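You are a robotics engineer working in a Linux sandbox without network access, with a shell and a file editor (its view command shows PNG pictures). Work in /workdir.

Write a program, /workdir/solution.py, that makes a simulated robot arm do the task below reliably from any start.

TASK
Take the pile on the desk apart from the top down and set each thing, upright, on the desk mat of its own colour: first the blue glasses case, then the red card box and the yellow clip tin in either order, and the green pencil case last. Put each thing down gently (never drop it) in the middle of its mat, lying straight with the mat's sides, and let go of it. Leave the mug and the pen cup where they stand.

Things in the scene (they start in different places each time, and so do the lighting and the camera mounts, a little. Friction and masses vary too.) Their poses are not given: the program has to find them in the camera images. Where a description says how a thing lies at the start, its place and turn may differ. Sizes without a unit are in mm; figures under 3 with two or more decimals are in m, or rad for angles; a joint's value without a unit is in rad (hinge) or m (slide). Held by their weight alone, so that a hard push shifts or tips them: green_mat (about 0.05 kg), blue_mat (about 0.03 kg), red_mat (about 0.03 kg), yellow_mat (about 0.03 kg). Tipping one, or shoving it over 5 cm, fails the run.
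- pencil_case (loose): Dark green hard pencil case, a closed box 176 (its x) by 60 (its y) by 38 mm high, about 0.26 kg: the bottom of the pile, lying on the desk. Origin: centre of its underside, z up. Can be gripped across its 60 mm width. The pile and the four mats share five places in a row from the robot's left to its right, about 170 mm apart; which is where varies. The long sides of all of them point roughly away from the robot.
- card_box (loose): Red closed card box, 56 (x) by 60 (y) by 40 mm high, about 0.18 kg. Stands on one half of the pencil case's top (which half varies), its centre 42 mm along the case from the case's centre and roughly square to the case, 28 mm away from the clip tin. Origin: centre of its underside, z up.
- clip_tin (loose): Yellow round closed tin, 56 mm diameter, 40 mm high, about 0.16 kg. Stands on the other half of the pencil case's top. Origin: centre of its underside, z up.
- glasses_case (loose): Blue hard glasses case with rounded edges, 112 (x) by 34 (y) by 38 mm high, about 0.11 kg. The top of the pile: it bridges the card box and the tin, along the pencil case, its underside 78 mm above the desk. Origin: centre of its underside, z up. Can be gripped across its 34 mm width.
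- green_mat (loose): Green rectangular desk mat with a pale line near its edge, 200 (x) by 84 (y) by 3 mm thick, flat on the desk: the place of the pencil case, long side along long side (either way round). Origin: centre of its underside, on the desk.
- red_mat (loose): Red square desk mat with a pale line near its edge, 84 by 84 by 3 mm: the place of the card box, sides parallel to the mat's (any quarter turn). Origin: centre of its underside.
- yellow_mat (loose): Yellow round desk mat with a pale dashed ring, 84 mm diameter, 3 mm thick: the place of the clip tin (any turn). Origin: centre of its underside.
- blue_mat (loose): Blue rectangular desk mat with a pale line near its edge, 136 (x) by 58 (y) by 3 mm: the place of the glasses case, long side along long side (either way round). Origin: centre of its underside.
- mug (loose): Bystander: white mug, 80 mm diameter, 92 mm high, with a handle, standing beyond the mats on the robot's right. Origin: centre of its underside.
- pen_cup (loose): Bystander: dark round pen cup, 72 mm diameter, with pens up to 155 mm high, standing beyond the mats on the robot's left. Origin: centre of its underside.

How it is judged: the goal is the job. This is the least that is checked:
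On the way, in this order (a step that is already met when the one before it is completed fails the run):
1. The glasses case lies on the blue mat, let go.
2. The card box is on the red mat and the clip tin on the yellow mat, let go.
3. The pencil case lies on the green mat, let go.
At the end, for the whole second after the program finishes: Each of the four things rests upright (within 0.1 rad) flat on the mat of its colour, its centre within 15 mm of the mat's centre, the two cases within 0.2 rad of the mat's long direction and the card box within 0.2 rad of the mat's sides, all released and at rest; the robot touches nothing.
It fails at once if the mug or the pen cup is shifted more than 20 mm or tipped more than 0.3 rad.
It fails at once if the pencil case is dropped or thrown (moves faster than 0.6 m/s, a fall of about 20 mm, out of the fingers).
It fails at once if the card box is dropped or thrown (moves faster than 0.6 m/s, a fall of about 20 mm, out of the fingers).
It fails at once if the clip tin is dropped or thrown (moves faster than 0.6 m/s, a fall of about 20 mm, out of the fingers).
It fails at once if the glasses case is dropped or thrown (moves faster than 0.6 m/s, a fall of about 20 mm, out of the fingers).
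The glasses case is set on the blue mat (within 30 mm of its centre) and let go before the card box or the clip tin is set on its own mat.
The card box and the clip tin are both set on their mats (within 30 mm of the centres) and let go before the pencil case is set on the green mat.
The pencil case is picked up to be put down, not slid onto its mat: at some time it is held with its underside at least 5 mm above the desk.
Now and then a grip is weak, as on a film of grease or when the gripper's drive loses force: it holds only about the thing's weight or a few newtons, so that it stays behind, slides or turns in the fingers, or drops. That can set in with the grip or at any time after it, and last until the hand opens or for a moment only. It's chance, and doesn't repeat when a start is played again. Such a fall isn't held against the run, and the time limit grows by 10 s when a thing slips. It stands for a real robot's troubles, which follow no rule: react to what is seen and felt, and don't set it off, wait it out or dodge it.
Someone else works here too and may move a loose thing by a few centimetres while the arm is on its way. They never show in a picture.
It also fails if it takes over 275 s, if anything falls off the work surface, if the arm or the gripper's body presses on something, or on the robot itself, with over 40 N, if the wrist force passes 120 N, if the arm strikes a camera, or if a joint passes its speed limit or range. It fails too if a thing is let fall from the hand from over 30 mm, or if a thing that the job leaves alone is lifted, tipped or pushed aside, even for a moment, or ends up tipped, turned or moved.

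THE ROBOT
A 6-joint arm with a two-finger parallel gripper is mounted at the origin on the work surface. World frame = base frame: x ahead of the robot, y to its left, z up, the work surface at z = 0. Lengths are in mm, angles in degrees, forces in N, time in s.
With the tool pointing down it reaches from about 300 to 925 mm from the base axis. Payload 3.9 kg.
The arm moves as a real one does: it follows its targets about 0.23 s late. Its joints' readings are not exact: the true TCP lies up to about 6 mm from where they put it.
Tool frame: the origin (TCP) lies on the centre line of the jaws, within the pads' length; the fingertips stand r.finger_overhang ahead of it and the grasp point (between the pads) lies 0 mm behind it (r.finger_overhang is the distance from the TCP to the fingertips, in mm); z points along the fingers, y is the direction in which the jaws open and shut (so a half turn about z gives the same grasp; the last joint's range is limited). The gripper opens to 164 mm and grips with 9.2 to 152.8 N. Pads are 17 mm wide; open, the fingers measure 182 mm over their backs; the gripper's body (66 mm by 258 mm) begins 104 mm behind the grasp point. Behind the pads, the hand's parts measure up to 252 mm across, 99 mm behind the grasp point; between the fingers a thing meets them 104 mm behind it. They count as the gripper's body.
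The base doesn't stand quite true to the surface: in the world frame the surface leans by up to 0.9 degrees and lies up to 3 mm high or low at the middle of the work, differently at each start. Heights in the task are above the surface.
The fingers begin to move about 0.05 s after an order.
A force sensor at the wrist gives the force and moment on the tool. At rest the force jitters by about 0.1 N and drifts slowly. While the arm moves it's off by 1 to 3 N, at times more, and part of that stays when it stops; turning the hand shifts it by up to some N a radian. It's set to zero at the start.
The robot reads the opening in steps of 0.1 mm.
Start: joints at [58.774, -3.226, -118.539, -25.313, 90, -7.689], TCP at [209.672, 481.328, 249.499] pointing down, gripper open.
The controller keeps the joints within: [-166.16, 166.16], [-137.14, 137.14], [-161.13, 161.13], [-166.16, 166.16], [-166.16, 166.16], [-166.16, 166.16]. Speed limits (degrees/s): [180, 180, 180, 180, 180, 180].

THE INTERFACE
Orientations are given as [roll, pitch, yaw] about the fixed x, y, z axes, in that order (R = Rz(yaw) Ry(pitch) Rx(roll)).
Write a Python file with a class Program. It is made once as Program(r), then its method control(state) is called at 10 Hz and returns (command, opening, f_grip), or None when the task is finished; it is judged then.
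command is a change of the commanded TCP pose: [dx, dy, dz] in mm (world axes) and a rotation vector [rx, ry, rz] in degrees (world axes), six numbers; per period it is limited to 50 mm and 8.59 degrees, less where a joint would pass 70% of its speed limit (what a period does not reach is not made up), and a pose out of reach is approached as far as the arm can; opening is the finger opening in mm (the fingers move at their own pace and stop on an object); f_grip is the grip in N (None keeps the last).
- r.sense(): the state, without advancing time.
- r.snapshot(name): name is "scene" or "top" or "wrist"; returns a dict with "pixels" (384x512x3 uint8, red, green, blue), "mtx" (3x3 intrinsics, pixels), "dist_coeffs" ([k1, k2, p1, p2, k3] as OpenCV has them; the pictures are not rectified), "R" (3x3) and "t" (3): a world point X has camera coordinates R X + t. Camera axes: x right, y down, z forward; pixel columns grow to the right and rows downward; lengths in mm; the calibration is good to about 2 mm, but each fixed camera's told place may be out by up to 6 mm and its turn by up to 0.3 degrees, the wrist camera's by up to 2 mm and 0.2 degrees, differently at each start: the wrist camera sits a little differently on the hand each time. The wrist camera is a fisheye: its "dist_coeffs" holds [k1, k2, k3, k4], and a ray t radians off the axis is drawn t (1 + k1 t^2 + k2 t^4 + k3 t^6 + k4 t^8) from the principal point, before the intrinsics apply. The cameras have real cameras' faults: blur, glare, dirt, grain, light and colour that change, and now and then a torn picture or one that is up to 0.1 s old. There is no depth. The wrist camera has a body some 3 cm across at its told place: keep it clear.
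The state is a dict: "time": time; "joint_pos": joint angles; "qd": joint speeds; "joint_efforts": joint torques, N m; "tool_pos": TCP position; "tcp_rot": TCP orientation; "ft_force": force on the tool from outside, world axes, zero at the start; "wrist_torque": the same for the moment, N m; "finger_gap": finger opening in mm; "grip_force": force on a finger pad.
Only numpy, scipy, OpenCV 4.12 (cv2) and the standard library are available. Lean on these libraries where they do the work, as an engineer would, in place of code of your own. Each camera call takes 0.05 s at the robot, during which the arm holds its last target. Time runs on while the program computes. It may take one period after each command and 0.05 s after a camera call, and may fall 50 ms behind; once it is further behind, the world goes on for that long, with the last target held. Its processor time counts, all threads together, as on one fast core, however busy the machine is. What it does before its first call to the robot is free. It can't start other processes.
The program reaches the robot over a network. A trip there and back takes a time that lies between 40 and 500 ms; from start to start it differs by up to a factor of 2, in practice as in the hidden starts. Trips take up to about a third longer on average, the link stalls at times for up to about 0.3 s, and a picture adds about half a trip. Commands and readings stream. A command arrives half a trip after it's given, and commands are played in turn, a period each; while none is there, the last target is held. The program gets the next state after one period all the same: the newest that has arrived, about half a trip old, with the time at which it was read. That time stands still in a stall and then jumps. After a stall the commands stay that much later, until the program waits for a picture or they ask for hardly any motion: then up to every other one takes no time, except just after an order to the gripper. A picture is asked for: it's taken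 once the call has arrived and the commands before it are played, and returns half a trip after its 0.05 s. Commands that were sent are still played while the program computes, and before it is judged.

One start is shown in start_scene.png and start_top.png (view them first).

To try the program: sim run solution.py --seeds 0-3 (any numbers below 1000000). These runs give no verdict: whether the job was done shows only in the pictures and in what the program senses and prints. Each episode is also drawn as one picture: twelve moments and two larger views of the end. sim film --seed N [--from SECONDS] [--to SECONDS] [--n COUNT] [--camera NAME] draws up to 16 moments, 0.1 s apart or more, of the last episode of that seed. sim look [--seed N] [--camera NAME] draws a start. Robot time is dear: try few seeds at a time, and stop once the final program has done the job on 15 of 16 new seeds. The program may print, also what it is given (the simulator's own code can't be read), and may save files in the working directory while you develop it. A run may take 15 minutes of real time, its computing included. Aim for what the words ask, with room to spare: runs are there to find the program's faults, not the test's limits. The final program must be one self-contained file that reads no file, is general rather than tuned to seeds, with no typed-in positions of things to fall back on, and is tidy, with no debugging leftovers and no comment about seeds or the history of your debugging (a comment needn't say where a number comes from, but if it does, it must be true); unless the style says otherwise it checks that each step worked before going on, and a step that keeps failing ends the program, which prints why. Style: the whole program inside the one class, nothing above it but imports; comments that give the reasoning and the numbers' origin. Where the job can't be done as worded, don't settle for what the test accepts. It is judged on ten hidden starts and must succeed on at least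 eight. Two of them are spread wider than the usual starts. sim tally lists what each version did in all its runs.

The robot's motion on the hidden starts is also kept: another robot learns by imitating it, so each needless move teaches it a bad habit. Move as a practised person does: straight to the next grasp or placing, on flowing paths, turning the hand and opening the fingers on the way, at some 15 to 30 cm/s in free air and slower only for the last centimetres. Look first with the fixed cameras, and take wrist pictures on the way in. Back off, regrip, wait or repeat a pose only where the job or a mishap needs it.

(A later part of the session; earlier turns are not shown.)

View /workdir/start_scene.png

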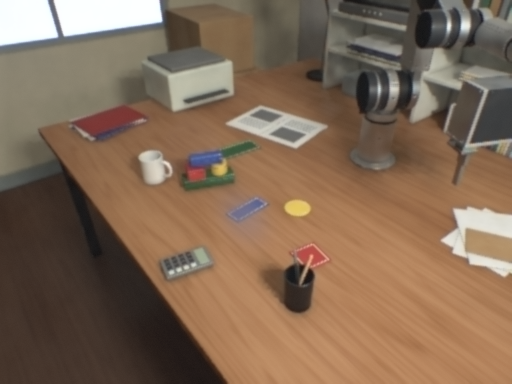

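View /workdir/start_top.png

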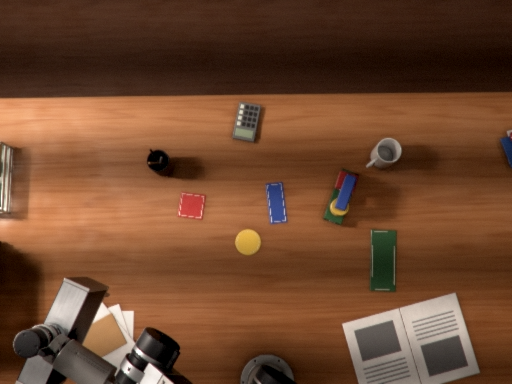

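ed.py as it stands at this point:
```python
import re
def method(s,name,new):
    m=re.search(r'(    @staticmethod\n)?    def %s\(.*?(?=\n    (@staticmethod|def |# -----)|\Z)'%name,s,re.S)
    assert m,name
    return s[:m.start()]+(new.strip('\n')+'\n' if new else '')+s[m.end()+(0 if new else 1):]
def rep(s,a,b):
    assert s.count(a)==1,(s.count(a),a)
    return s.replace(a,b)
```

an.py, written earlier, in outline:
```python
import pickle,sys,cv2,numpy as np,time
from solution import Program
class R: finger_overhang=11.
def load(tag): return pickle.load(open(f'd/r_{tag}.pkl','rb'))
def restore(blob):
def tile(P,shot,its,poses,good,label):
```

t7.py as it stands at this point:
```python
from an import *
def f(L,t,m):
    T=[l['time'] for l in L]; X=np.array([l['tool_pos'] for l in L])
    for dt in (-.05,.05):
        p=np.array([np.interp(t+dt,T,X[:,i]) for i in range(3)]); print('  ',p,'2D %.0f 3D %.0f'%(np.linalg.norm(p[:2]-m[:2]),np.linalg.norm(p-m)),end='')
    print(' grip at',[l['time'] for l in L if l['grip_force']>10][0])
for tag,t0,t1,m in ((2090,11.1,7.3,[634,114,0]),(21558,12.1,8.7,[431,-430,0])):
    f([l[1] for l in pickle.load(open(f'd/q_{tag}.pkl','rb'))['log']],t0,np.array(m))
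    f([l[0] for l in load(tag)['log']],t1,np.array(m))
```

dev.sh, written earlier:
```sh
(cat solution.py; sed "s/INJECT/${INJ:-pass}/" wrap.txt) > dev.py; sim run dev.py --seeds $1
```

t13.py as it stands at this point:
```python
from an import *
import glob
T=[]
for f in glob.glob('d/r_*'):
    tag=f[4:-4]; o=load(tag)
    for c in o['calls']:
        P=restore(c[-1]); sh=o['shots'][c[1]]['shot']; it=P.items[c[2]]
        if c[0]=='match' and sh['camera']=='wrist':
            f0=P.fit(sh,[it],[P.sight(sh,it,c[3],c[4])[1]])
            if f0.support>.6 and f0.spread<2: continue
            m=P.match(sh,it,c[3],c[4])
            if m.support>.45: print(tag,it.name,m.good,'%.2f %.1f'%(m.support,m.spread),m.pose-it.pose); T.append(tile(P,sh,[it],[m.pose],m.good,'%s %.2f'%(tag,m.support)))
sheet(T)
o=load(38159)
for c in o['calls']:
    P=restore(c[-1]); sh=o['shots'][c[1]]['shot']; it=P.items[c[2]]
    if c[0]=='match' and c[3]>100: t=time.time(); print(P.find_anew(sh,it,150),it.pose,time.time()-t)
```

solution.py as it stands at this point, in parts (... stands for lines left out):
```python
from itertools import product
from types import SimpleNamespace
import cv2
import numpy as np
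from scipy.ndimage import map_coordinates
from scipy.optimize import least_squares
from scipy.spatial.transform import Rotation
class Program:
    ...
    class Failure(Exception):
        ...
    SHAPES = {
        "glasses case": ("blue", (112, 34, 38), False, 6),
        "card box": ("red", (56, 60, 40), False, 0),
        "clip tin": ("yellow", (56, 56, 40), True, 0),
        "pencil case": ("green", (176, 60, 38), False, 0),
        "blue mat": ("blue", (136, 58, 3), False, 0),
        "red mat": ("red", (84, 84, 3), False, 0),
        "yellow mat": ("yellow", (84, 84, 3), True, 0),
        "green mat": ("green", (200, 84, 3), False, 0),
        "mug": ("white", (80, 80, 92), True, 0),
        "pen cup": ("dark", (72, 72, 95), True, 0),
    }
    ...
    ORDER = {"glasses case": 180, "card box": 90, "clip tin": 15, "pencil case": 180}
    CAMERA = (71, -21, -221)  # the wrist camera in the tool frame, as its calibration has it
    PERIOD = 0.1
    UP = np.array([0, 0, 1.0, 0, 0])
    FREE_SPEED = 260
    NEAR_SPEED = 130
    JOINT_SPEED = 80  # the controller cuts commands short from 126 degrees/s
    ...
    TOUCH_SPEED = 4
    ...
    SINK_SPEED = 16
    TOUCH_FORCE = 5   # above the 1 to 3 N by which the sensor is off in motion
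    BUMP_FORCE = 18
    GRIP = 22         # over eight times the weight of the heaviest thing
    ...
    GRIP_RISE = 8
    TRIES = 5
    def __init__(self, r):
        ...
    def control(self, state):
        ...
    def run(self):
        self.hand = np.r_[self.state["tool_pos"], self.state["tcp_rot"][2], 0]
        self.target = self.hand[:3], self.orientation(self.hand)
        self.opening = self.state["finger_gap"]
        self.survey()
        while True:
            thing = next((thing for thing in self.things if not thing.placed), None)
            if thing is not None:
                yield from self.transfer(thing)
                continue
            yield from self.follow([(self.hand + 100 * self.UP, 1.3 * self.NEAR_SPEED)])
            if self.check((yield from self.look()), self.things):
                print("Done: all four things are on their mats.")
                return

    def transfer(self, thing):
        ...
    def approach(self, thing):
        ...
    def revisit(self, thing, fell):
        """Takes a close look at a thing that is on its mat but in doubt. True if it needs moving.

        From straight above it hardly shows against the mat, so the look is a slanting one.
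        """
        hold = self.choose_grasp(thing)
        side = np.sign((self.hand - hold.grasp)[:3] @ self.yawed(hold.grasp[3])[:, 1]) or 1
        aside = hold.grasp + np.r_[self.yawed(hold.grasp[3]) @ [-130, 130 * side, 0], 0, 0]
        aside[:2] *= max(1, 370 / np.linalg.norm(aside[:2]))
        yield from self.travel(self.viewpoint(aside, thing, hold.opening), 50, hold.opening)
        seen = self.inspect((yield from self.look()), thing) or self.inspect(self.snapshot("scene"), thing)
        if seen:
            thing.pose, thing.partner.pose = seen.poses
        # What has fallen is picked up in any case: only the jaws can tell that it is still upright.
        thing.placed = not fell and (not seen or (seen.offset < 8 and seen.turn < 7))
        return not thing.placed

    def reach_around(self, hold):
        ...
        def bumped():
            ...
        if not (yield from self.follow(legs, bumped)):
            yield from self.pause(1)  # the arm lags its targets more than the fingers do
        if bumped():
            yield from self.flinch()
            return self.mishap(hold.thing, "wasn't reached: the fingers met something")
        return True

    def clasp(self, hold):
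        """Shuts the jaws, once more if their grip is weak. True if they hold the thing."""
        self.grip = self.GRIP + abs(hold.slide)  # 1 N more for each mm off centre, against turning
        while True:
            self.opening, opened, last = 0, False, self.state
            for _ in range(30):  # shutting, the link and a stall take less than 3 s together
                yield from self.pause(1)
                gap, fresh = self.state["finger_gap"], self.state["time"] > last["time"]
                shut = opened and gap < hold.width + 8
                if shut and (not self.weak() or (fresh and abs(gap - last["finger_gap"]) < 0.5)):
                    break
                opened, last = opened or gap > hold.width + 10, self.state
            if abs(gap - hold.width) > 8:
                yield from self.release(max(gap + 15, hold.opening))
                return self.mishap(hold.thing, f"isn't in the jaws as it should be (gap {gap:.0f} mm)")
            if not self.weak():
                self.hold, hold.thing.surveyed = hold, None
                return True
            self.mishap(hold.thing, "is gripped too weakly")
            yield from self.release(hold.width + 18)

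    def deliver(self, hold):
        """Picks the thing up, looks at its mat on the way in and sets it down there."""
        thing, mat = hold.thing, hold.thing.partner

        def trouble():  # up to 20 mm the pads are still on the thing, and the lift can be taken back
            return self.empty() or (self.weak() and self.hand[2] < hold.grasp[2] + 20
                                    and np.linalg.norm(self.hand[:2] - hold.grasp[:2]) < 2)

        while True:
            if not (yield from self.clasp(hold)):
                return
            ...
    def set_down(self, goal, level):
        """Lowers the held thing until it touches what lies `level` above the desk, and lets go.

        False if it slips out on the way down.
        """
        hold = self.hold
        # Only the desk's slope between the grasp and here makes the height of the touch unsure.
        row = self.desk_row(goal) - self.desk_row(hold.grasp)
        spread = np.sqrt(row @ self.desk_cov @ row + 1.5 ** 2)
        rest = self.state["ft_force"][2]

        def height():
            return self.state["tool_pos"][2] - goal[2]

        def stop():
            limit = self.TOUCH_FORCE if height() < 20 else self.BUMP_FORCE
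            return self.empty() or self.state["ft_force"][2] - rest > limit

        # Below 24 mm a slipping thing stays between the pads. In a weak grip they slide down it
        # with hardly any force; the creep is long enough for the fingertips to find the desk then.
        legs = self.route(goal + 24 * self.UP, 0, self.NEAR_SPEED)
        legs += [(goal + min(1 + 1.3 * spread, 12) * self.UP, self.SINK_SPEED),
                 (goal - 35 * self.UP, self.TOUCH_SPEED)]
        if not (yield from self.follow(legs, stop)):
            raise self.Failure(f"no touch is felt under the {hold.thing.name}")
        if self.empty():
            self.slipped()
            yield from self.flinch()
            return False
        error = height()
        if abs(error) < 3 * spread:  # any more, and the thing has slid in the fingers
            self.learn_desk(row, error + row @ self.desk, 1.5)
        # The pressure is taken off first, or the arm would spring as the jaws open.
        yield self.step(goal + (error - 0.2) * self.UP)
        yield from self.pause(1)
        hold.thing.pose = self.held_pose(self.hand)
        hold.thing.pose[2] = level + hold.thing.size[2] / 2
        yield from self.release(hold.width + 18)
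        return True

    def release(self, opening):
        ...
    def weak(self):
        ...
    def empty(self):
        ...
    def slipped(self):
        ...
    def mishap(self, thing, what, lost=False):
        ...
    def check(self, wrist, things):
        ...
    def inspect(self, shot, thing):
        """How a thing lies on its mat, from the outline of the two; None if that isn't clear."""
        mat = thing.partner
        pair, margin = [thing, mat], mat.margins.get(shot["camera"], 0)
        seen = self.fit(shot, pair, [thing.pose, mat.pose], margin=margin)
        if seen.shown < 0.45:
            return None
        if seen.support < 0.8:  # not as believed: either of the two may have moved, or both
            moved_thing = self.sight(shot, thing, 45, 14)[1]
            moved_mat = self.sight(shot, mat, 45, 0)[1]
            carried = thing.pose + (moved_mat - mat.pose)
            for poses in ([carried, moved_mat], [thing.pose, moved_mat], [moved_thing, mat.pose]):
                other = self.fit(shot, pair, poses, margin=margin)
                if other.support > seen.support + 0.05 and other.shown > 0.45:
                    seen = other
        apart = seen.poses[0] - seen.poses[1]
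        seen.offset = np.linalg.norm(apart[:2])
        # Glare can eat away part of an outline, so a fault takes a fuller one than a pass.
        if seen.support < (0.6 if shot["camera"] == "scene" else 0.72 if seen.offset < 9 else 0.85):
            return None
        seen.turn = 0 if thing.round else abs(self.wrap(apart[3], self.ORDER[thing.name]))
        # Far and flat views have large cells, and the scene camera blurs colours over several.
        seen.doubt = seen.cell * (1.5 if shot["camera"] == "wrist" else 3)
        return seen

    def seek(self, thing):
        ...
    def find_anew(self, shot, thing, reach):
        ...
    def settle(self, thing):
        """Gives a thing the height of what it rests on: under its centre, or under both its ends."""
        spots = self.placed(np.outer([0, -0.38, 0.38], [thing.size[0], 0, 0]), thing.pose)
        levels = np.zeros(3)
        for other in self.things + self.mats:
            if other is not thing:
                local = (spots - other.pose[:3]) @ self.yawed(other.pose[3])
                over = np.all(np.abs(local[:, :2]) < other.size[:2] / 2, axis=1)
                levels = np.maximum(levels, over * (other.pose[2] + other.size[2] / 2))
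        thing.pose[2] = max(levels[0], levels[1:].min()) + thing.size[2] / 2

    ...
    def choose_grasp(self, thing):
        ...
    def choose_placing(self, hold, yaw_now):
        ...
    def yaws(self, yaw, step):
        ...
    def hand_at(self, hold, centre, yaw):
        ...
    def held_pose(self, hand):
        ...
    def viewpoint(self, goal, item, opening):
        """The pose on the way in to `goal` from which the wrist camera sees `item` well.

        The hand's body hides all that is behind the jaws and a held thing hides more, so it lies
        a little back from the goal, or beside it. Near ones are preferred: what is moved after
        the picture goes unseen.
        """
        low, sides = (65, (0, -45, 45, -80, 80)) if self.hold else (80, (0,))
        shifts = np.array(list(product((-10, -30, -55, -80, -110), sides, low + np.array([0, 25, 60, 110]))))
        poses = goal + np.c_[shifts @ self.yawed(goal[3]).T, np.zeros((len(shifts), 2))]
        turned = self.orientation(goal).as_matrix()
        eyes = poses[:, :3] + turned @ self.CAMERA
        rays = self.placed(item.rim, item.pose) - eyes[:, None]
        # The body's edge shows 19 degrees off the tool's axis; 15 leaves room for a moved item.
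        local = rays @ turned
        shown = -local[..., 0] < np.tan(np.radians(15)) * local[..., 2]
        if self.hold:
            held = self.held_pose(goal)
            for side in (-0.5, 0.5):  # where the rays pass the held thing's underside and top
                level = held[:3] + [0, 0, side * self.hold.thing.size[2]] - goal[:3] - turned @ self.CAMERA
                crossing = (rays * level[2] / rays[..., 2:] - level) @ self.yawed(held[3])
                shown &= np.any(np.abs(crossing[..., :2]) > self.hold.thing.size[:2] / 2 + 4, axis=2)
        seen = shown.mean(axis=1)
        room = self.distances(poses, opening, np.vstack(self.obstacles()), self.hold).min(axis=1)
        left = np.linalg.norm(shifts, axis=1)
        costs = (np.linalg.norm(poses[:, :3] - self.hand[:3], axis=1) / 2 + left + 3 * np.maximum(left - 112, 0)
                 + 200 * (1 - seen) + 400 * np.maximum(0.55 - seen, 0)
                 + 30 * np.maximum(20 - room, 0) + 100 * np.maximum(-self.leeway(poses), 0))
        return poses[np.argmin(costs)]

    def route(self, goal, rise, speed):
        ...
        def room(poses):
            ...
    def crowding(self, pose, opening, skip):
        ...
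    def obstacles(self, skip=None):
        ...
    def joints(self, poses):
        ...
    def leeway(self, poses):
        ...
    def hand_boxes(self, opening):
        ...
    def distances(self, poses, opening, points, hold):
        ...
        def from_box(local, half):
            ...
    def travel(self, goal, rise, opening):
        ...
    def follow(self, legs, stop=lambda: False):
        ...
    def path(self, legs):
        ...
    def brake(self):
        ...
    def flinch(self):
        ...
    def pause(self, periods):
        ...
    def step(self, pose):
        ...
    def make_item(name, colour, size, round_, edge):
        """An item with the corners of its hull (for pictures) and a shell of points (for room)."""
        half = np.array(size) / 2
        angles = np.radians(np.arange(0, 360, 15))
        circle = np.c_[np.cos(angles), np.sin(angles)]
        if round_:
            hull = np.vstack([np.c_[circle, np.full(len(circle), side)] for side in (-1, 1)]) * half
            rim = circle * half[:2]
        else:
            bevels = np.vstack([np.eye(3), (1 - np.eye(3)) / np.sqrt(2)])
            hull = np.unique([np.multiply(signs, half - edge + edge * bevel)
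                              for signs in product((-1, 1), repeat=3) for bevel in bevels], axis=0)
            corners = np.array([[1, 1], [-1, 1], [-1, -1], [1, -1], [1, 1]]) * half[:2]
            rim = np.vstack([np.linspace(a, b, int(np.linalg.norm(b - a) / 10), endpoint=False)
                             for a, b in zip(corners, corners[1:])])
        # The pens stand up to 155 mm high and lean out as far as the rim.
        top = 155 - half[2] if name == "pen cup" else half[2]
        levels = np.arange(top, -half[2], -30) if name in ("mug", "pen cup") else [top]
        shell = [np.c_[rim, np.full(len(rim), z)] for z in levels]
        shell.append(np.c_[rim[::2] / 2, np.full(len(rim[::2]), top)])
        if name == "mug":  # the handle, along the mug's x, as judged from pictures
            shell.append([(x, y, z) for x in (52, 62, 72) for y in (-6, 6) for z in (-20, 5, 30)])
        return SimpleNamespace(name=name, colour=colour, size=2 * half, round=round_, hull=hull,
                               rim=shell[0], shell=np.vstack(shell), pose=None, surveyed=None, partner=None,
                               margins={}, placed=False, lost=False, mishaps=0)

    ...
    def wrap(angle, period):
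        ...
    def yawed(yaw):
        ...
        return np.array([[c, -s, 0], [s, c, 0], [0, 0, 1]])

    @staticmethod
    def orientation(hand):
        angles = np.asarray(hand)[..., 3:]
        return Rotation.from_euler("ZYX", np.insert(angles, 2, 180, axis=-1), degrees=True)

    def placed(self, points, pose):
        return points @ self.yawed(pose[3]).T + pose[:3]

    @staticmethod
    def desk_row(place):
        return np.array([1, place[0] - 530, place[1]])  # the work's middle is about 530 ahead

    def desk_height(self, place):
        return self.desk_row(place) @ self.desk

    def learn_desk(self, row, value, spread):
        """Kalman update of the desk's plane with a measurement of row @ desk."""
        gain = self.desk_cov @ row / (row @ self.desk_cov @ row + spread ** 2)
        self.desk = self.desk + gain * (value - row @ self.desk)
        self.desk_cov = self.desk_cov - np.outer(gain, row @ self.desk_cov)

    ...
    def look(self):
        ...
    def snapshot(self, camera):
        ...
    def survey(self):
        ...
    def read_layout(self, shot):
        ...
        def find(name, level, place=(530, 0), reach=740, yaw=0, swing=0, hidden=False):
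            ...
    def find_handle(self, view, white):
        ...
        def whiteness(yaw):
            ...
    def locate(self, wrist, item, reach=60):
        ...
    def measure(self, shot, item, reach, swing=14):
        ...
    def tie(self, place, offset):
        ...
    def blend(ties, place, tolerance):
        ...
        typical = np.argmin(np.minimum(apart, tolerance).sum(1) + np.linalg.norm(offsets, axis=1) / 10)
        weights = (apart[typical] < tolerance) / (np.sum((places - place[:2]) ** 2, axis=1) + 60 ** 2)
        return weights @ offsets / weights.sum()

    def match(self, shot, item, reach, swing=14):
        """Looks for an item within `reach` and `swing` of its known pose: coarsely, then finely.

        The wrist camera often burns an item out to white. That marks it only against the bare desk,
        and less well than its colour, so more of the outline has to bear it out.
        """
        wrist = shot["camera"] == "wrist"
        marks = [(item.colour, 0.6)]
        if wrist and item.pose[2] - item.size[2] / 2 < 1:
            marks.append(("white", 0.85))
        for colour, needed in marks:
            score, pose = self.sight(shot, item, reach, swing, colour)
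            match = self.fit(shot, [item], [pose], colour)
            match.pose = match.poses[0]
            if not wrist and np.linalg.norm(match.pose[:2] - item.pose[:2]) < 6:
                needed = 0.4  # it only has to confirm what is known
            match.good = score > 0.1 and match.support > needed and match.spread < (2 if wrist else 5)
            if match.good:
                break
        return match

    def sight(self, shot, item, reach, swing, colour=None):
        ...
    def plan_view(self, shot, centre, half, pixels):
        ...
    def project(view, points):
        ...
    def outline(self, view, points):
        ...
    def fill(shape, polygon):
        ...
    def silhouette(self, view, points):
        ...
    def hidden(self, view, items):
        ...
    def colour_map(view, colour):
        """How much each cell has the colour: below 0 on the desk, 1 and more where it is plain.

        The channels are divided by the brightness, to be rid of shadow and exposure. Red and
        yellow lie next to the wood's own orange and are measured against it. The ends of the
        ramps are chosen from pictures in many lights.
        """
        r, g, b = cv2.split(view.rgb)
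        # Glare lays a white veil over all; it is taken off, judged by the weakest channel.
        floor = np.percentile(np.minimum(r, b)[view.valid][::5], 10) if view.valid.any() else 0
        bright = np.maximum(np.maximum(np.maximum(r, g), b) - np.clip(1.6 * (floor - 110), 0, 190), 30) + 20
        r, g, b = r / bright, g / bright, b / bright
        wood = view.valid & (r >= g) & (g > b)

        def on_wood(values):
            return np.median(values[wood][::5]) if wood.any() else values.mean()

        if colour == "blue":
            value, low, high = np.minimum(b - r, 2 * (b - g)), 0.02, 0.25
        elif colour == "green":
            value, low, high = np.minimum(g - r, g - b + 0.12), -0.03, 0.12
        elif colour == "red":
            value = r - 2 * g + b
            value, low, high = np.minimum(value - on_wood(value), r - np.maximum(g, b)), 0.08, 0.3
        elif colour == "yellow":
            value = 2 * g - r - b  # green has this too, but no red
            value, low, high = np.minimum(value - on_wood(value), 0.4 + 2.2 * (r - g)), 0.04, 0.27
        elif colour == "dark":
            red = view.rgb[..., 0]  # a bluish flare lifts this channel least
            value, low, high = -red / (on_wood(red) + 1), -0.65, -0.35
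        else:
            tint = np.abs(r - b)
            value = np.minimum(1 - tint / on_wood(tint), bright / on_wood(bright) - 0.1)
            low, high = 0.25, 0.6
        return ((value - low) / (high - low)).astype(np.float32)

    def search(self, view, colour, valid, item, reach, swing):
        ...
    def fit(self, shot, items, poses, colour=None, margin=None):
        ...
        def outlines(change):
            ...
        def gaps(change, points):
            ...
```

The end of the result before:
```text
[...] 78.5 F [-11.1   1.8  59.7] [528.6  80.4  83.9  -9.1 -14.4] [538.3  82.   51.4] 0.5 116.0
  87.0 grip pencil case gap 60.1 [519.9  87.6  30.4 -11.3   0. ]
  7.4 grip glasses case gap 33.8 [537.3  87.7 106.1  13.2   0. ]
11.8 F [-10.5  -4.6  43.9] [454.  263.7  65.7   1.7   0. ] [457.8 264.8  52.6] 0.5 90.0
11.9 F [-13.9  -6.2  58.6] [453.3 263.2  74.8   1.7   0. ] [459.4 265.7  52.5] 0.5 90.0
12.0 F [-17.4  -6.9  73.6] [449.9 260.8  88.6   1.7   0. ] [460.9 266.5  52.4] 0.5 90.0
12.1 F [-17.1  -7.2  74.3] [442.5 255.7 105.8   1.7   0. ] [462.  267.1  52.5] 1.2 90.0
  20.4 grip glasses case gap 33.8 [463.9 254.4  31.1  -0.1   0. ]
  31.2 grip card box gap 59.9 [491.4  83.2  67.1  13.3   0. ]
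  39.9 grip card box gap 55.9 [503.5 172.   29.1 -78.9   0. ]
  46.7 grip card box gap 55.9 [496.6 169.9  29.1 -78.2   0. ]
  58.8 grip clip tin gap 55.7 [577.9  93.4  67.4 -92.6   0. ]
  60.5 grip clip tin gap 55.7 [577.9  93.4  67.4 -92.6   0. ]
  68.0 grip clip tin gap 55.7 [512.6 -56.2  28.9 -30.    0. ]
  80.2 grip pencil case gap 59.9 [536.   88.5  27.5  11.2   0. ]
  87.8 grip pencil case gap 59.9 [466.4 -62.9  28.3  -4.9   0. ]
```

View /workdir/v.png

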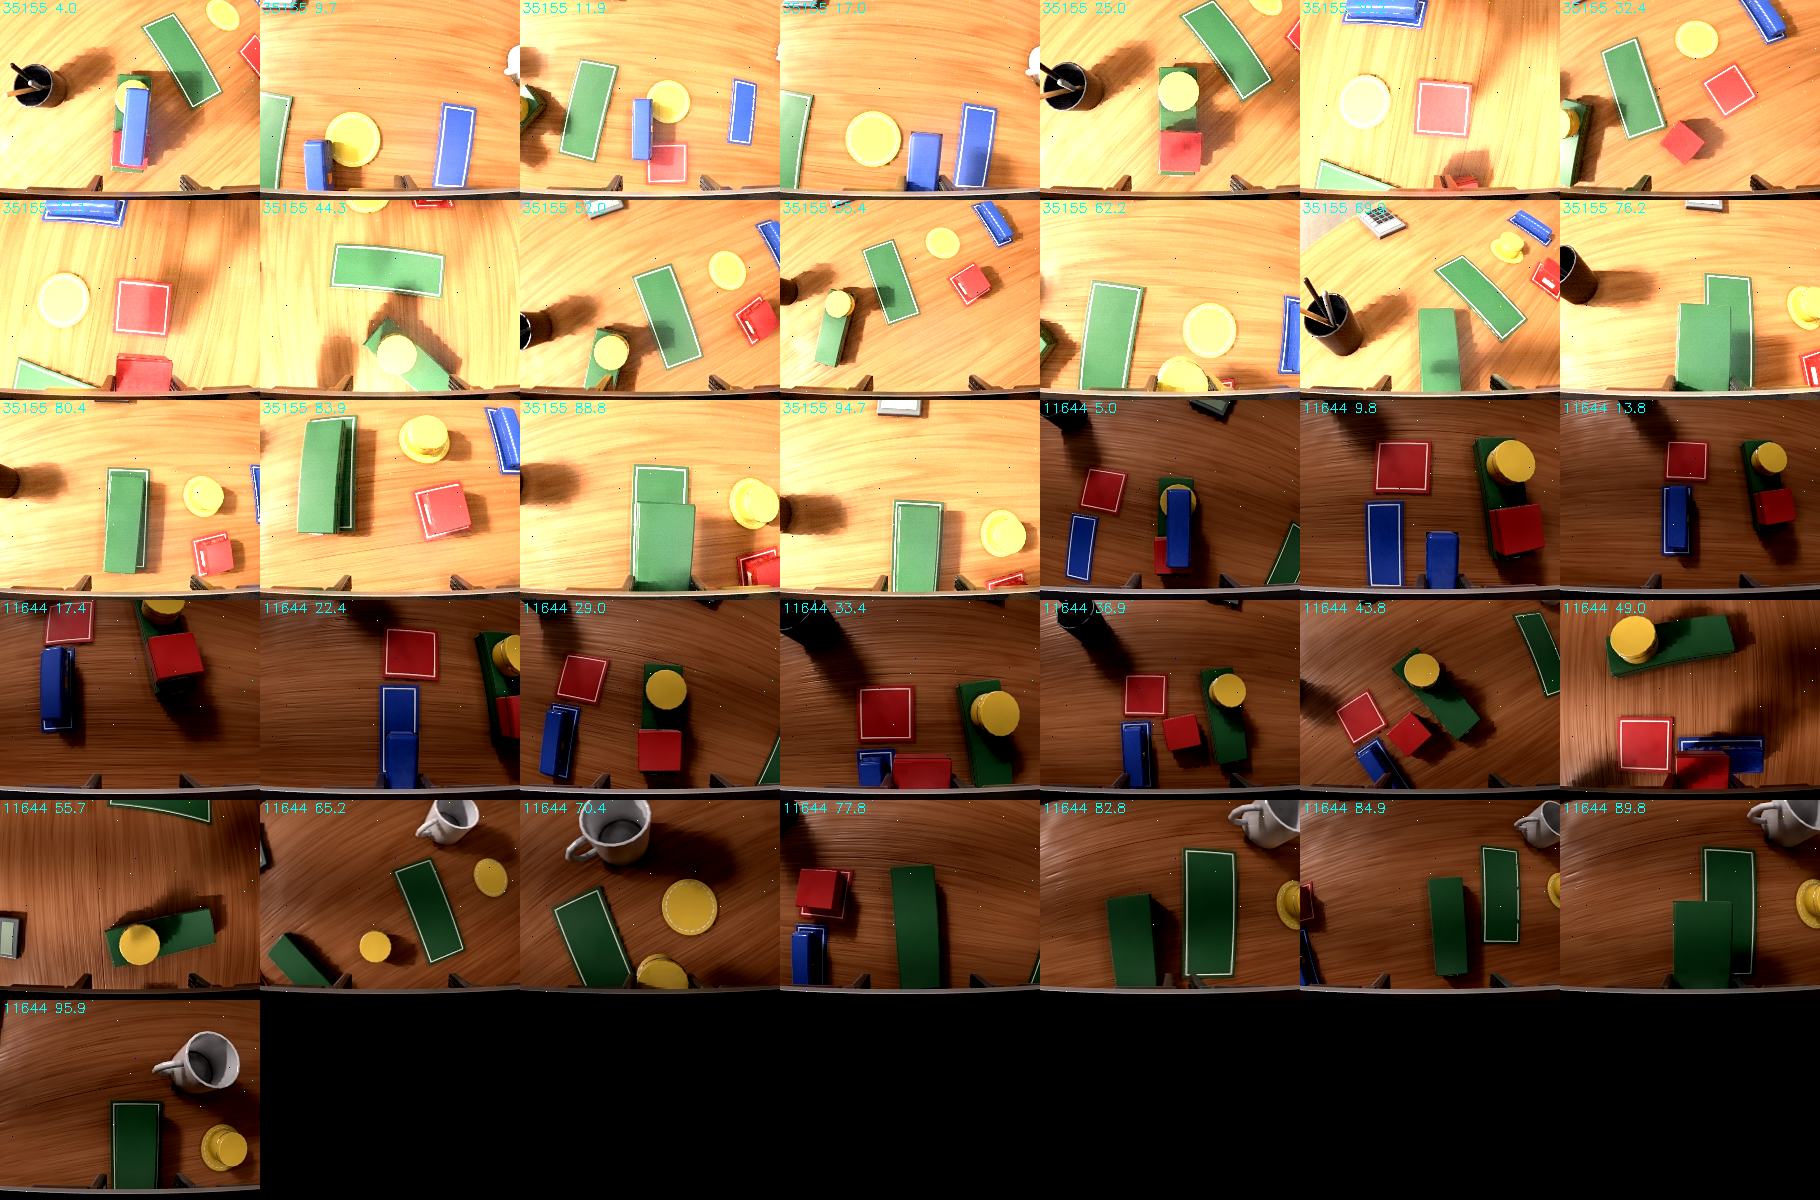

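```bash
cd /workdir; python3 - <<'E'
from ed import *
s=open('solution.py').read()
s=s.replace("self.placed(","self.in_world(").replace("def placed(","def in_world(")
s=method(s,'clasp','''
    def clasp(self, hold):
        """Shuts the jaws, anew if their grip is weak. True if they hold the thing."""
        thing = hold.thing
        self.grip = self.GRIP + abs(hold.slide)  # 1 N more for each mm off centre, against turning
        while True:
            self.opening, opened, stalled = 0, False, 0
            for _ in range(30):  # shutting, the link and a stall take less than 3 s together
                last = self.state
                yield from self.pause(1)
                gap = self.state["finger_gap"]
                opened = opened or gap > hold.width + 10  # readings are late: they may show the last grip
                if opened and gap < hold.width + 8:
                    stalled += self.state["time"] > last["time"] and abs(gap - last["finger_gap"]) < 0.5
                    if not self.weak() or stalled == 2:
                        break
            on_side = abs(gap - thing.size[2]) < 1
            if on_side or abs(gap - hold.width) > 8:
                yield from self.release(max(gap + 15, hold.opening))
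                what = "lies on its side" if on_side else f"isn't in the jaws (gap {gap:.0f} mm)"
                return self.mishap(thing, what, lost=True)
            if not self.weak():
                self.hold, thing.surveyed, thing.cleared = hold, None, False
                return True
            self.mishap(thing, "is gripped too weakly")
            yield from self.release(hold.width + 18)
''')
s=rep(s,"placed=False, lost=False","placed=False, cleared=False, lost=False")
s=rep(s,'''        thing.placed = not fell and (not seen or (seen.offset < 8 and seen.turn < 7))
''','''        thing.placed = thing.cleared = not fell and (not seen or (seen.offset < 9 and seen.turn < 7))
''')
s=rep(s,"self.check((yield from self.look()), self.things):","self.check((yield from self.look()), [thing for thing in self.things if not thing.cleared]):")
s=rep(s,'''        if wrist and item.pose[2] - item.size[2] / 2 < 1:
''','''        if wrist and (item.round or item.pose[2] - item.size[2] / 2 < 1):
''')
s=rep(s,'''That marks it only against the bare desk,
        and less well than its colour, so more of the outline has to bear it out.''','''That is a poorer mark than its colour:
        it serves only on the bare desk or for a round shape, and needs a fuller outline.''')
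s=rep(s,"tint = np.abs(r - b)","tint = np.maximum(np.maximum(r, g), b) - np.minimum(np.minimum(r, g), b)")
s=rep(s,"1 - tint / on_wood(tint)","1 - tint / (on_wood(tint) + 0.01)")
s=rep(s,"# Below 24 mm a slipping","# Below 22 mm a slipping"); s=rep(s,"goal + 24 * self.UP","goal + 26 * self.UP")
open('solution.py','w').write(s)
for f in ('an.py','fake.py','t6.py'):
    t=open(f).read().replace('P.placed(','P.in_world('); open(f,'w').write(t)
w=open('wrap.txt').read()
w=w.replace("if out is not None and DROP:","if out is not None and isinstance(DROP,list):")
w=w.replace("    def learn_desk","""    def locate(s,w,it,reach=60):
        ok=super().locate(w,it,reach); d=s.__dict__.setdefault('bi',set())
        if DROP=='bias' and it.size[2]<10 and it.name not in d:
            a=np.random.default_rng(len(s.log)).uniform(0,6.28); d.add(it.name); it.surveyed=None; it.pose=it.pose+[22*np.cos(a),22*np.sin(a),0,0]; s.say('BIAS',it.name,22*np.array([np.cos(a),np.sin(a)]))
        return ok
    def learn_desk""")
open('wrap.txt','w').write(w)
E
sed -i 's/^o=load(38159)/sys.exit()/' t13.py; OMP_NUM_THREADS=1 python3 t13.py; OMP_NUM_THREADS=1 python3 fake.py | grep -v ^Done | grep -v "True {} .*\[\] $" | cut -c1-200;  INJ="'bias'" bash dev.sh 13-14
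```

```text
35155 clip tin False 0.81 1.0 [ 5.   9.8  0.  -0. ]
35155 clip tin False 0.72 1.7 [3. 2. 0. 0.]
35155 pencil case False 0.74 2.2 [-5.9  1.2  0.   4.3]
22476 blue mat False 1.00 2.2 [3.1 6.  0.  0.5]
6072 blue mat False 1.00 2.6 [4.4 1.5 0.  0.9]
6072 yellow mat True 1.00 1.3 [-1.7  2.3  0.  -0. ]
6072 yellow mat True 1.00 1.0 [-2.1  0.6  0.  -0. ]
11399 yellow mat True 1.00 1.0 [-2.9  2.6  0.   0. ]
11399 yellow mat True 1.00 1.0 [-2.6  2.6  0.   0. ]
11399 yellow mat True 1.00 1.0 [-2.9  2.6  0.   0. ]
14234 glasses case False 0.53 0.8 [-2.4  3.4  0.   0.2]
14234 yellow mat False 1.00 2.7 [1.8 3.  0.  0. ]
14234 blue mat False 0.50 2.0 [-14.4   5.7   0.    0.5]
14234 yellow mat False 1.00 3.3 [0.5 0.2 0.  0. ]
14234 clip tin True 0.92 0.5 [11.9  4.4  0.   0. ]
14234 yellow mat False 1.00 3.0 [  3.1 -10.1   0.   -0. ]
14234 yellow mat True 1.00 0.6 [ 1.2 -9.2  0.   0. ]
14234 pencil case True 0.86 0.8 [ 5.4 -1.   0.   4.7]
16910 blue mat False 1.00 2.1 [ 1.6 -1.3  0.   1. ]
1 True {} T 42 len 3984 zmax 146 by 24 th 34 lee 6 qd 78 cpu 0.37 ['penc yaw 14>-2 p40 s30 o56 c4.7 room 28'] [[-55, 0, 80], [-30, 80, 65], [-30, 0, 80], [-30, -80, 65], [-30, 0, 80], [-30, 80, 65], [
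2 True {} T 41 len 3737 zmax 146 by 65 th 22 lee 3 qd 73 cpu 0.12 [] [[-55, 0, 80], [-80, 45, 65], [-30, 0, 80], [-80, 45, 65], [-30, 0, 80], [-30, 80, 65], [-30, 0, 80], [-55, 45, 65]]
3 True {} T 44 len 4366 zmax 146 by 24 th 22 lee 13 qd 79 cpu 0.11 [] [[-55, 0, 80], [-30, 80, 65], [-30, 0, 80], [-80, 0, 65], [-30, 0, 80], [-55, 45, 65], [-55, 0, 80], [-80, 45, 65]]
4 True {} T 45 len 4701 zmax 147 by 46 th 26 lee 8 qd 62 cpu 0.09 [] [[-55, 0, 80], [-30, 80, 65], [-30, 0, 80], [-80, 45, 65], [-30, 0, 80], [-30, 80, 65], [-55, 0, 80], [-80, 45, 65]]
11 True {'pen cup': 0.42} T 42 len 3914 zmax 146 by 30 th 33 lee 0 qd 80 cpu 0.12 ['penc yaw -49>-11 p-28 s0 o56 c2.0 room 68'] 
15 True {} T 43 len 4025 zmax 146 by 27 th 22 lee 1 qd 78 cpu 0.09 ['penc yaw 0>3 p-15 s0 o56 c1.0 room 135'] 
16 True {} T 41 len 3757 zmax 146 by 37 th 30 lee 0 qd 80 cpu 0.19 ['glas yaw -1>7 p-28 s-15 o56 c2.4 room 37'] 
21 True {} T 40 len 3622 zmax 146 by 15 th 23 lee 10 qd 79 cpu 0.12 ['penc yaw -28>11 p0 s-15 o56 c1.7 room 29'] 
22 True {} T 42 len 3856 zmax 146 by 48 th 28 lee 4 qd 37 cpu 0.07 ['penc yaw 7>-10 p0 s0 o36 c0.8 room 51'] 
24 True {'green m': 0.39} T 46 len 4873 zmax 146 by 27 th 27 lee 19 qd 35 cpu 0.06 [] 
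34 True {} T 42 len 4146 zmax 146 by 35 th 32 lee 15 qd 54 cpu 0.08 ['penc yaw -28>-2 p-15 s0 o56 c1.2 room 37'] 
37 True {} T 46 len 4891 zmax 146 by 33 th 30 lee 7 qd 42 cpu 0.10 ['glas yaw 10>-4 p-15 s0 o56 c1.0 room 34'] 
seed 13: ran (90.25 s, 1.45 s of it while the program computed)
  peaks (forces smoothed over 0.04 s; joint_speed as a share of its limit): {'wrist_N': 22.25, 'joint_speed': 0.27}; upsets: ['blue_mat was moved 32 mm at 4.5 s']
  printed:
    59.5 s: the clip tin seems 20 mm and 0 degrees off its mat.
    73.3 s: the pencil case seems 21 mm and 0 degrees off its mat.
    Done: all four things are on their mats.
    29064 10.0 BIAS blue mat [ 19.2 -10.7] | 14.1 touch 0.22 | 16.6 CK wrist glas - | 17.3 CK scene glas s0.86 off 25/25 t6 | 22.4 BIAS red mat [-21.   -6.4] | 26.6 touch 1.59 | 30.5 CK wrist card - | 31.1 CK scene card s0.84 off 12/21 t1 | 36.5 BIAS yellow mat [-21.9  -2.5] | 41.0 touch -0.86 | 45.2 CK wrist clip - | 45.8 CK scene clip s1.00 off 18/19 t0 | 52.9 BIAS green mat [-21.6   4.2] | 56.7 touch 2.00 | 58.9 CK wrist glas s1.00 off 17/23 t0 | 58.9 CK wrist card - | 59.5 CK scene card s0.89 off 13/20 t2 | 59.5 CK wrist clip s0.86 off 20/15 t0 | 59.5 CK wrist penc s0.99 off 2/11 t0 | 62.1 CK wrist clip s0.97 off 20/12 t0 | 70.7 touch 0.59 | 72.8 CK wrist glas - | 73.3 CK scene glas s0.95 off 23/25 t2 | 73.3 CK wrist card - | 73.3 CK scene card s0.97 off 12/20 t0 | 73.3 CK wrist clip s0.99 off 1/11 t0 | 73.3 CK wrist penc - | 73.3 CK scene penc s0.91 off 21/20 t0 | 77.1 CK wrist penc - | 77.8 CK scene penc s0.91 off 22/20 t0 | 86.0 touch 0.68 | 88.1 CK wrist glas s1.00 off 17/23 t1 | 88.1 CK wrist card - | 88.7 CK scene card s0.95 off 11/20 t2 | 88.7 CK wrist clip s0.93 off 8/15 t0 | 88.7 CK wrist penc s1.00 off 0/11 t0
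    ties [[-1.0, -0.0], [-19.0, -28.0], [-9.0, 5.0], [-5.0, 2.0], [-7.0, 1.0]]
seed 14: ran (92.54 s, 1.27 s of it while the program computed)
  peaks (forces smoothed over 0.04 s; joint_speed as a share of its limit): {'wrist_N': 21.93, 'joint_speed': 0.39}
  printed:
    15.4 s: the glasses case seems 17 mm and 1 degrees off its mat.
    60.6 s: the card box seems 14 mm and 2 degrees off its mat.
    75.6 s: the clip tin seems 19 mm and 0 degrees off its mat.
    Done: all four things are on their mats.
    924 8.7 BIAS blue mat [-15.5  15.6] | 12.4 touch 1.65 | 15.4 CK wrist glas s0.92 off 17/12 t1 | 17.4 CK wrist glas s0.99 off 6/12 t1 | 24.6 BIAS red mat [-22.   -0.8] | 27.7 touch 5.00 | 31.5 CK wrist card - | 32.1 CK scene card s0.92 off 14/23 t6 | 36.7 BIAS yellow mat [-13.3 -17.5] | 40.8 touch 0.25 | 43.7 CK wrist clip - | 44.4 CK scene clip s1.00 off 15/19 t0 | 44.4 match wrist pencil case False 0.98 2.48 [ 4.8 -5.2  0.   0.6] | 45.1 match scene pencil case True 0.94 0.86 [ 2.8 -4.5  0.  -0. ] | 45.1 grasp pencil case [604.4 249.4  23.7  -0.  -28. ] 0 116.00 1.49 | 52.7 match wrist green mat False 0.99 2.23 [ 1.3 -4.4  0.   0.7] | 53.4 match scene green mat True 0.88 1.75 [ 2.4 -1.6  0.   0. ] | 53.4 BIAS green mat [-21.1  -6.3] | 58.4 touch -4.05 | 60.6 CK wrist card s0.89 off 14/12 t2 | 60.6 CK wrist clip - | 61.4 CK scene clip s1.00 off 15/19 t0 | 61.4 CK wrist penc - | 61.4 CK scene penc s0.92 off 13/25 t1 | 64.4 CK wrist card s0.98 off 25/12 t7 | 75.0 CK wrist card s0.99 off 1/11 t1 | 75.0 CK wrist clip - | 75.6 CK scene clip s1.00 off 19/19 t0 | 75.6 CK wrist penc s0.89 off 10/12 t0 | 79.2 CK wrist clip s0.86 off 21/12 t0 | 88.1 touch 0.63 | 90.3 CK wrist card - | 91.0 CK scene card s0.89 off 2/23 t5 | 91.0 CK wrist clip s1.00 off 0/11 t0 | 91.0 CK wrist penc - | 91.0 CK scene penc s0.91 off 21/25 t0
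    ties [[1.0, -0.0], [4.0, 3.0], [11.0, 3.0], [1.0, 0.0]]
seed 13 drawn, picture: /workdir/pics/film_21_13.png
seed 14 drawn, picture: /workdir/pics/film_21_14.png
2 run
```

```bash
cd /workdir; cat > t7.py <<'E'
from an import *
for a in sys.argv[1:]:
    tag,t=a.split(':'); t=float(t); o=load(tag); L=[l[0] for l in o['log']]; m=restore(o['calls'][4][-1]).items['blue mat'].pose[:3]
    L+=[s['state'] for s in o['shots']]; L.sort(key=lambda l:l['time'])
    T=[l['time'] for l in L]; X=np.array([l['tool_pos'] for l in L]); p=np.array([np.interp(t,T,X[:,i]) for i in range(3)])
    v=[l[1] for l in o['log'] if l[3]][0]
    look=[s['state']['tool_pos'] for s in o['shots'] if s['shot']['camera']=='wrist'][1]
    print(tag,p,m,'2D %.0f 3D %.0f'%(np.linalg.norm(p[:2]-m[:2]),np.linalg.norm(p-m)),' look 2D %.0f 3D %.0f'%(np.linalg.norm(look[:2]-m[:2]),np.linalg.norm(look-m)))
E
python3 t7.py 2090:7.3 21558:8.7 11399:4.4 32502:5.7 29064:4.5; python3 an.py 924 15 18; cp v.png v2.png;  python3 an.py 29064 16 60; python3 -c "
import cv2,numpy as np
cv2.imwrite('v.png',np.vstack([cv2.imread('v2.png'),cv2.imread('v.png')]))"
```

View /workdir/v.png

```text
2090 [534.  238.5 136.6] [641.4 109.7   1.5] 2D 168 3D 215  look 2D 109 3D 162
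21558 [ 408.2 -157.2  132.4] [ 431.7 -439.8    1.5] 2D 284 3D 312  look 2D 107 3D 160
11399 [396.6 -57.8 203.8] [420.4 -97.    1.5] 2D 46 3D 207  look 2D 67 3D 115
32502 [508.9  60.4 141.1] [531.9 202.8   1.5] 2D 144 3D 201  look 2D 96 3D 135
29064 [ 358.6 -187.4  200.7] [ 549.5 -250.1    1.5] 2D 201 3D 283  look 2D 105 3D 141
```

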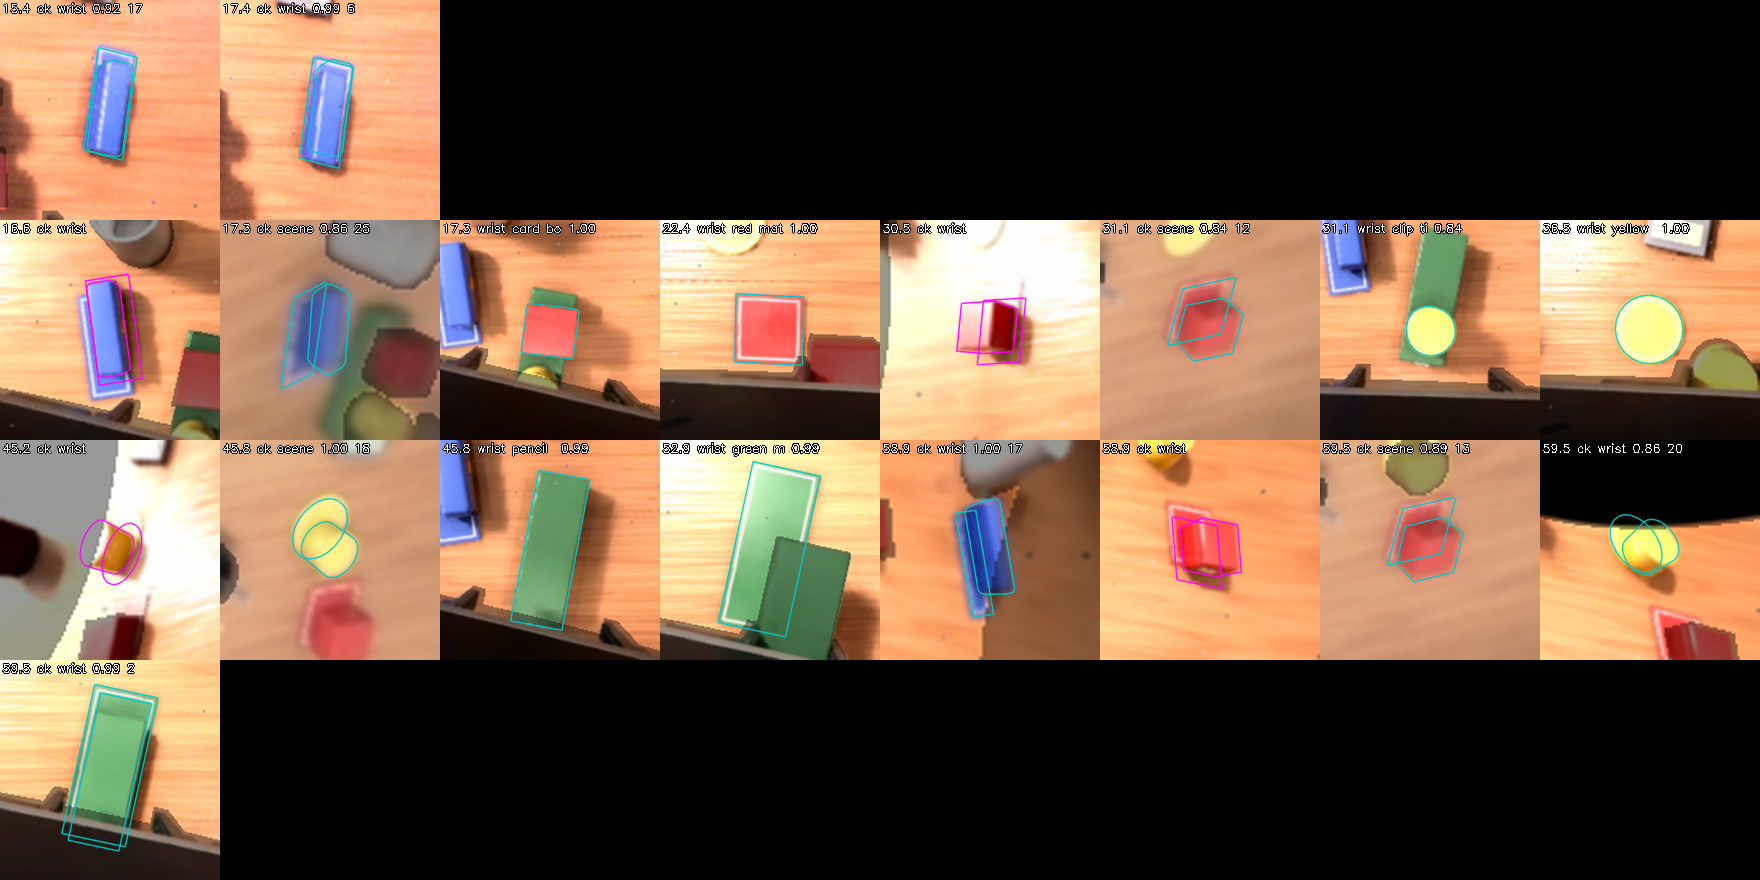

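```bash
cd /workdir; python3 - <<'E'
from ed import *
s=open('solution.py').read()
s=rep(s,'''        if seen.support < 0.8:  # not as believed: either of the two may have moved, or both
            moved_thing = self.sight(shot, thing, 45, 14)[1]
            moved_mat = self.sight(shot, mat, 45, 0)[1]
            carried = thing.pose + (moved_mat - mat.pose)
            for poses in ([carried, moved_mat], [thing.pose, moved_mat], [moved_thing, mat.pose]):
''','''        if seen.support < 0.9:
            # The mat may have moved, or the thing, or both. A thing can hide against its mat, so it
            # is taken to be where the hand left it unless the outline is clearly better otherwise.
            moved_thing, moved_mat = (self.sight(shot, item, 45, 0)[1] for item in pair)
            carried = thing.pose + (moved_mat - mat.pose)
            for poses in ([thing.pose, moved_mat], [moved_thing, mat.pose], [carried, moved_mat]):
''')
s=rep(s,"if other.support > seen.support + 0.05 and","if other.support > seen.support + 0.08 and")
open('solution.py','w').write(s)
E
cat > t15.py <<'E'
from an import *
import glob
for f in sorted(glob.glob('d/r_*')):
    tag=f[4:-4]; o=load(tag); out=[]
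    if tag in('38159','2090','21558','22476','14234'): continue
    for c in o['calls']:
        if c[0]!='check': continue
        P=restore(c[-1]); sh=o['shots'][c[1]]['shot']; it=P.items[c[2]]; m=P.inspect(sh,it)
        if m: out.append('%.0f%s %s %.0f/%.0f%s'%(P.state['time'],sh['camera'][0],c[2][:2],m.offset,9+m.doubt,'!' if m.offset>9+m.doubt or m.turn>8+m.doubt else ''))
    print(tag,' | '.join(out))
E
OMP_NUM_THREADS=1 python3 t15.py; python3 - <<'E'
from an import *
o=load(29064)
for c in o['calls']:
    P=restore(c[-1]); sh=o['shots'][c[1]]['shot']; th=P.items[c[2]]
    if c[0]=='check' and sh['camera']=='wrist':
        mat=th.partner; mm=P.sight(sh,mat,45,0); f=P.fit(sh,[th,mat],[th.pose,mm[1]],margin=mat.margins.get('wrist',0)); print(P.state['time'],th.name,mm[0],mm[1]-mat.pose,f.support,f.shown,f.poses[0]-f.poses[1])
E
```

```text
11399 18w gl 2/12 | 32s ca 4/19 | 49s cl 3/18 | 60w gl 3/13 | 60w ca 2/12 | 61s cl 3/18 | 61w pe 0/11
11644 17w gl 8/12 | 29w gl 2/12 | 56s ca 11/18 | 78w cl 10/16 | 97s gl 3/19 | 97w ca 5/15 | 97w cl 5/12 | 97w pe 2/11
1496 17w gl 2/12 | 31s ca 4/20 | 43w cl 5/13 | 57s gl 3/23 | 57s ca 1/20 | 57s cl 4/20 | 57w pe 1/11
16910 18s gl 6/24 | 32s ca 3/27 | 46s cl 3/19 | 57s gl 8/24 | 57s ca 5/27 | 57s cl 3/19 | 57w pe 0/11
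21871 19w gl 3/15 | 33s ca 4/22 | 48s cl 3/19 | 60w gl 4/13 | 60w ca 3/15 | 60w cl 4/12 | 60w pe 6/11
29064 17s gl 25/25 | 31s ca 12/21 | 46s cl 18/19 | 59w gl 17/23 | 59s ca 13/20 | 59w cl 20/15! | 59w pe 23/11! | 62w cl 20/12! | 73s gl 23/25 | 73s ca 12/20 | 73w cl 1/11 | 73s pe 21/20! | 78s pe 22/20! | 88w gl 17/23 | 89s ca 11/20 | 89w cl 8/15 | 89w pe 0/11
32502 15w gl 2/12 | 28w ca 1/13 | 41s cl 4/31 | 52s gl 4/19 | 52s ca 8/24 | 52s cl 7/31 | 52w pe 0/11
35155 25w gl 5/17 | 44w ca 2/13 | 71s cl 3/22 | 84w pe 15/12! | 95w gl 2/14 | 95s ca 11/23 | 95w cl 4/12 | 95w pe 1/11
6072 16w gl 4/13 | 31s ca 7/25 | 43s cl 5/17 | 55w gl 4/12 | 55s cl 4/17 | 55w pe 0/11
924 15w gl 17/12! | 17w gl 19/12! | 32s ca 14/23 | 44s cl 15/19 | 61s cl 15/19 | 61s pe 13/25 | 64w ca 25/12! | 75w ca 1/11 | 76s cl 19/19! | 76w pe 18/12! | 79w cl 21/12! | 91s ca 2/23 | 91w cl 0/11 | 91s pe 21/25
16.6 glasses case 0.6578366160392761 [-17.9   7.4   0.    0. ] 0.7771084337349398 0.9940119760479041 [23.  -9.9 20.5 -1.1]
30.5083 card box 0.3628406822681427 [ -1.2 -16.5   0.    0. ] 0.5581395348837209 1.0 [ 4.9 16.2 21.5 -3.5]
45.2083 clip tin 0.0616566501557827 [-5.8 38.5  0.   0. ] 0.36363636363636365 0.559322033898305 [ 11.4 -34.5  21.5  -1.9]
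58.85 glasses case 0.4939194321632385 [-16.    3.5   0.    0. ] 1.0 0.5223880597014925 [16.  -3.3 20.5 -0.1]
58.85 card box 0.591366708278656 [20.1  4.4  0.   0. ] 0.7528089887640449 1.0 [-15.6   1.7  21.5   3.9]
59.4667 clip tin 0.5777893662452698 [21.8  8.4  0.   0. ] 0.8372093023255814 0.6323529411764706 [-20.4  -1.1  21.5  -1.9]
59.4667 pencil case 0.6404504776000977 [20.6 -3.3  0.   0. ] 0.9935064935064936 0.6209677419354839 [-22.4   4.7  20.5  -0. ]
62.15 clip tin 0.8761911392211914 [21.5  3.1  0.   0. ] 0.9326923076923077 1.0 [-20.3  -2.7  21.5 -12.2]
72.8 glasses case 0.3173220753669739 [-4.8  6.7  0.   0. ] 0.9761904761904762 0.44680851063829785 [19.7 -6.2 20.5 -3.1]
73.3167 card box 0.0 [-54.4 -46.4   0.    0. ] 0 0.0 [54.4 46.4 21.5  0. ]
73.3167 clip tin 0.627579391002655 [0. 0. 0. 0.] 0.9883720930232558 0.7610619469026548 [  0.5  -0.2  21.5 -12.2]
73.3167 pencil case 0.0 [-47.  -37.3   0.    0. ] 0 0.0 [47.  37.3 20.5  0. ]
77.1417 pencil case 0.21003392338752747 [16.9 -9.8  0.   0. ] 0.6851063829787234 1.0 [-22.1   5.2  20.5   0.6]
88.125 glasses case 0.4100857675075531 [-15.7   2.8   0.    0. ] 1.0 0.463768115942029 [15.6 -2.8 20.5 -3.1]
88.125 card box 0.6893551349639893 [19.6  4.9  0.   0. ] 0.9204545454545454 1.0 [-18.7  -6.2  21.5  -0.1]
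88.7 clip tin 0.47310128808021545 [0. 0. 0. 0.] 0.9347826086956522 0.7076923076923077 [ -4.4   6.8  21.5 -12.2]
88.7 pencil case 0.1887982189655304 [0. 0. 0. 0.] 1.0 0.591304347826087 [-0.4 -0.  20.5  0.1]
```

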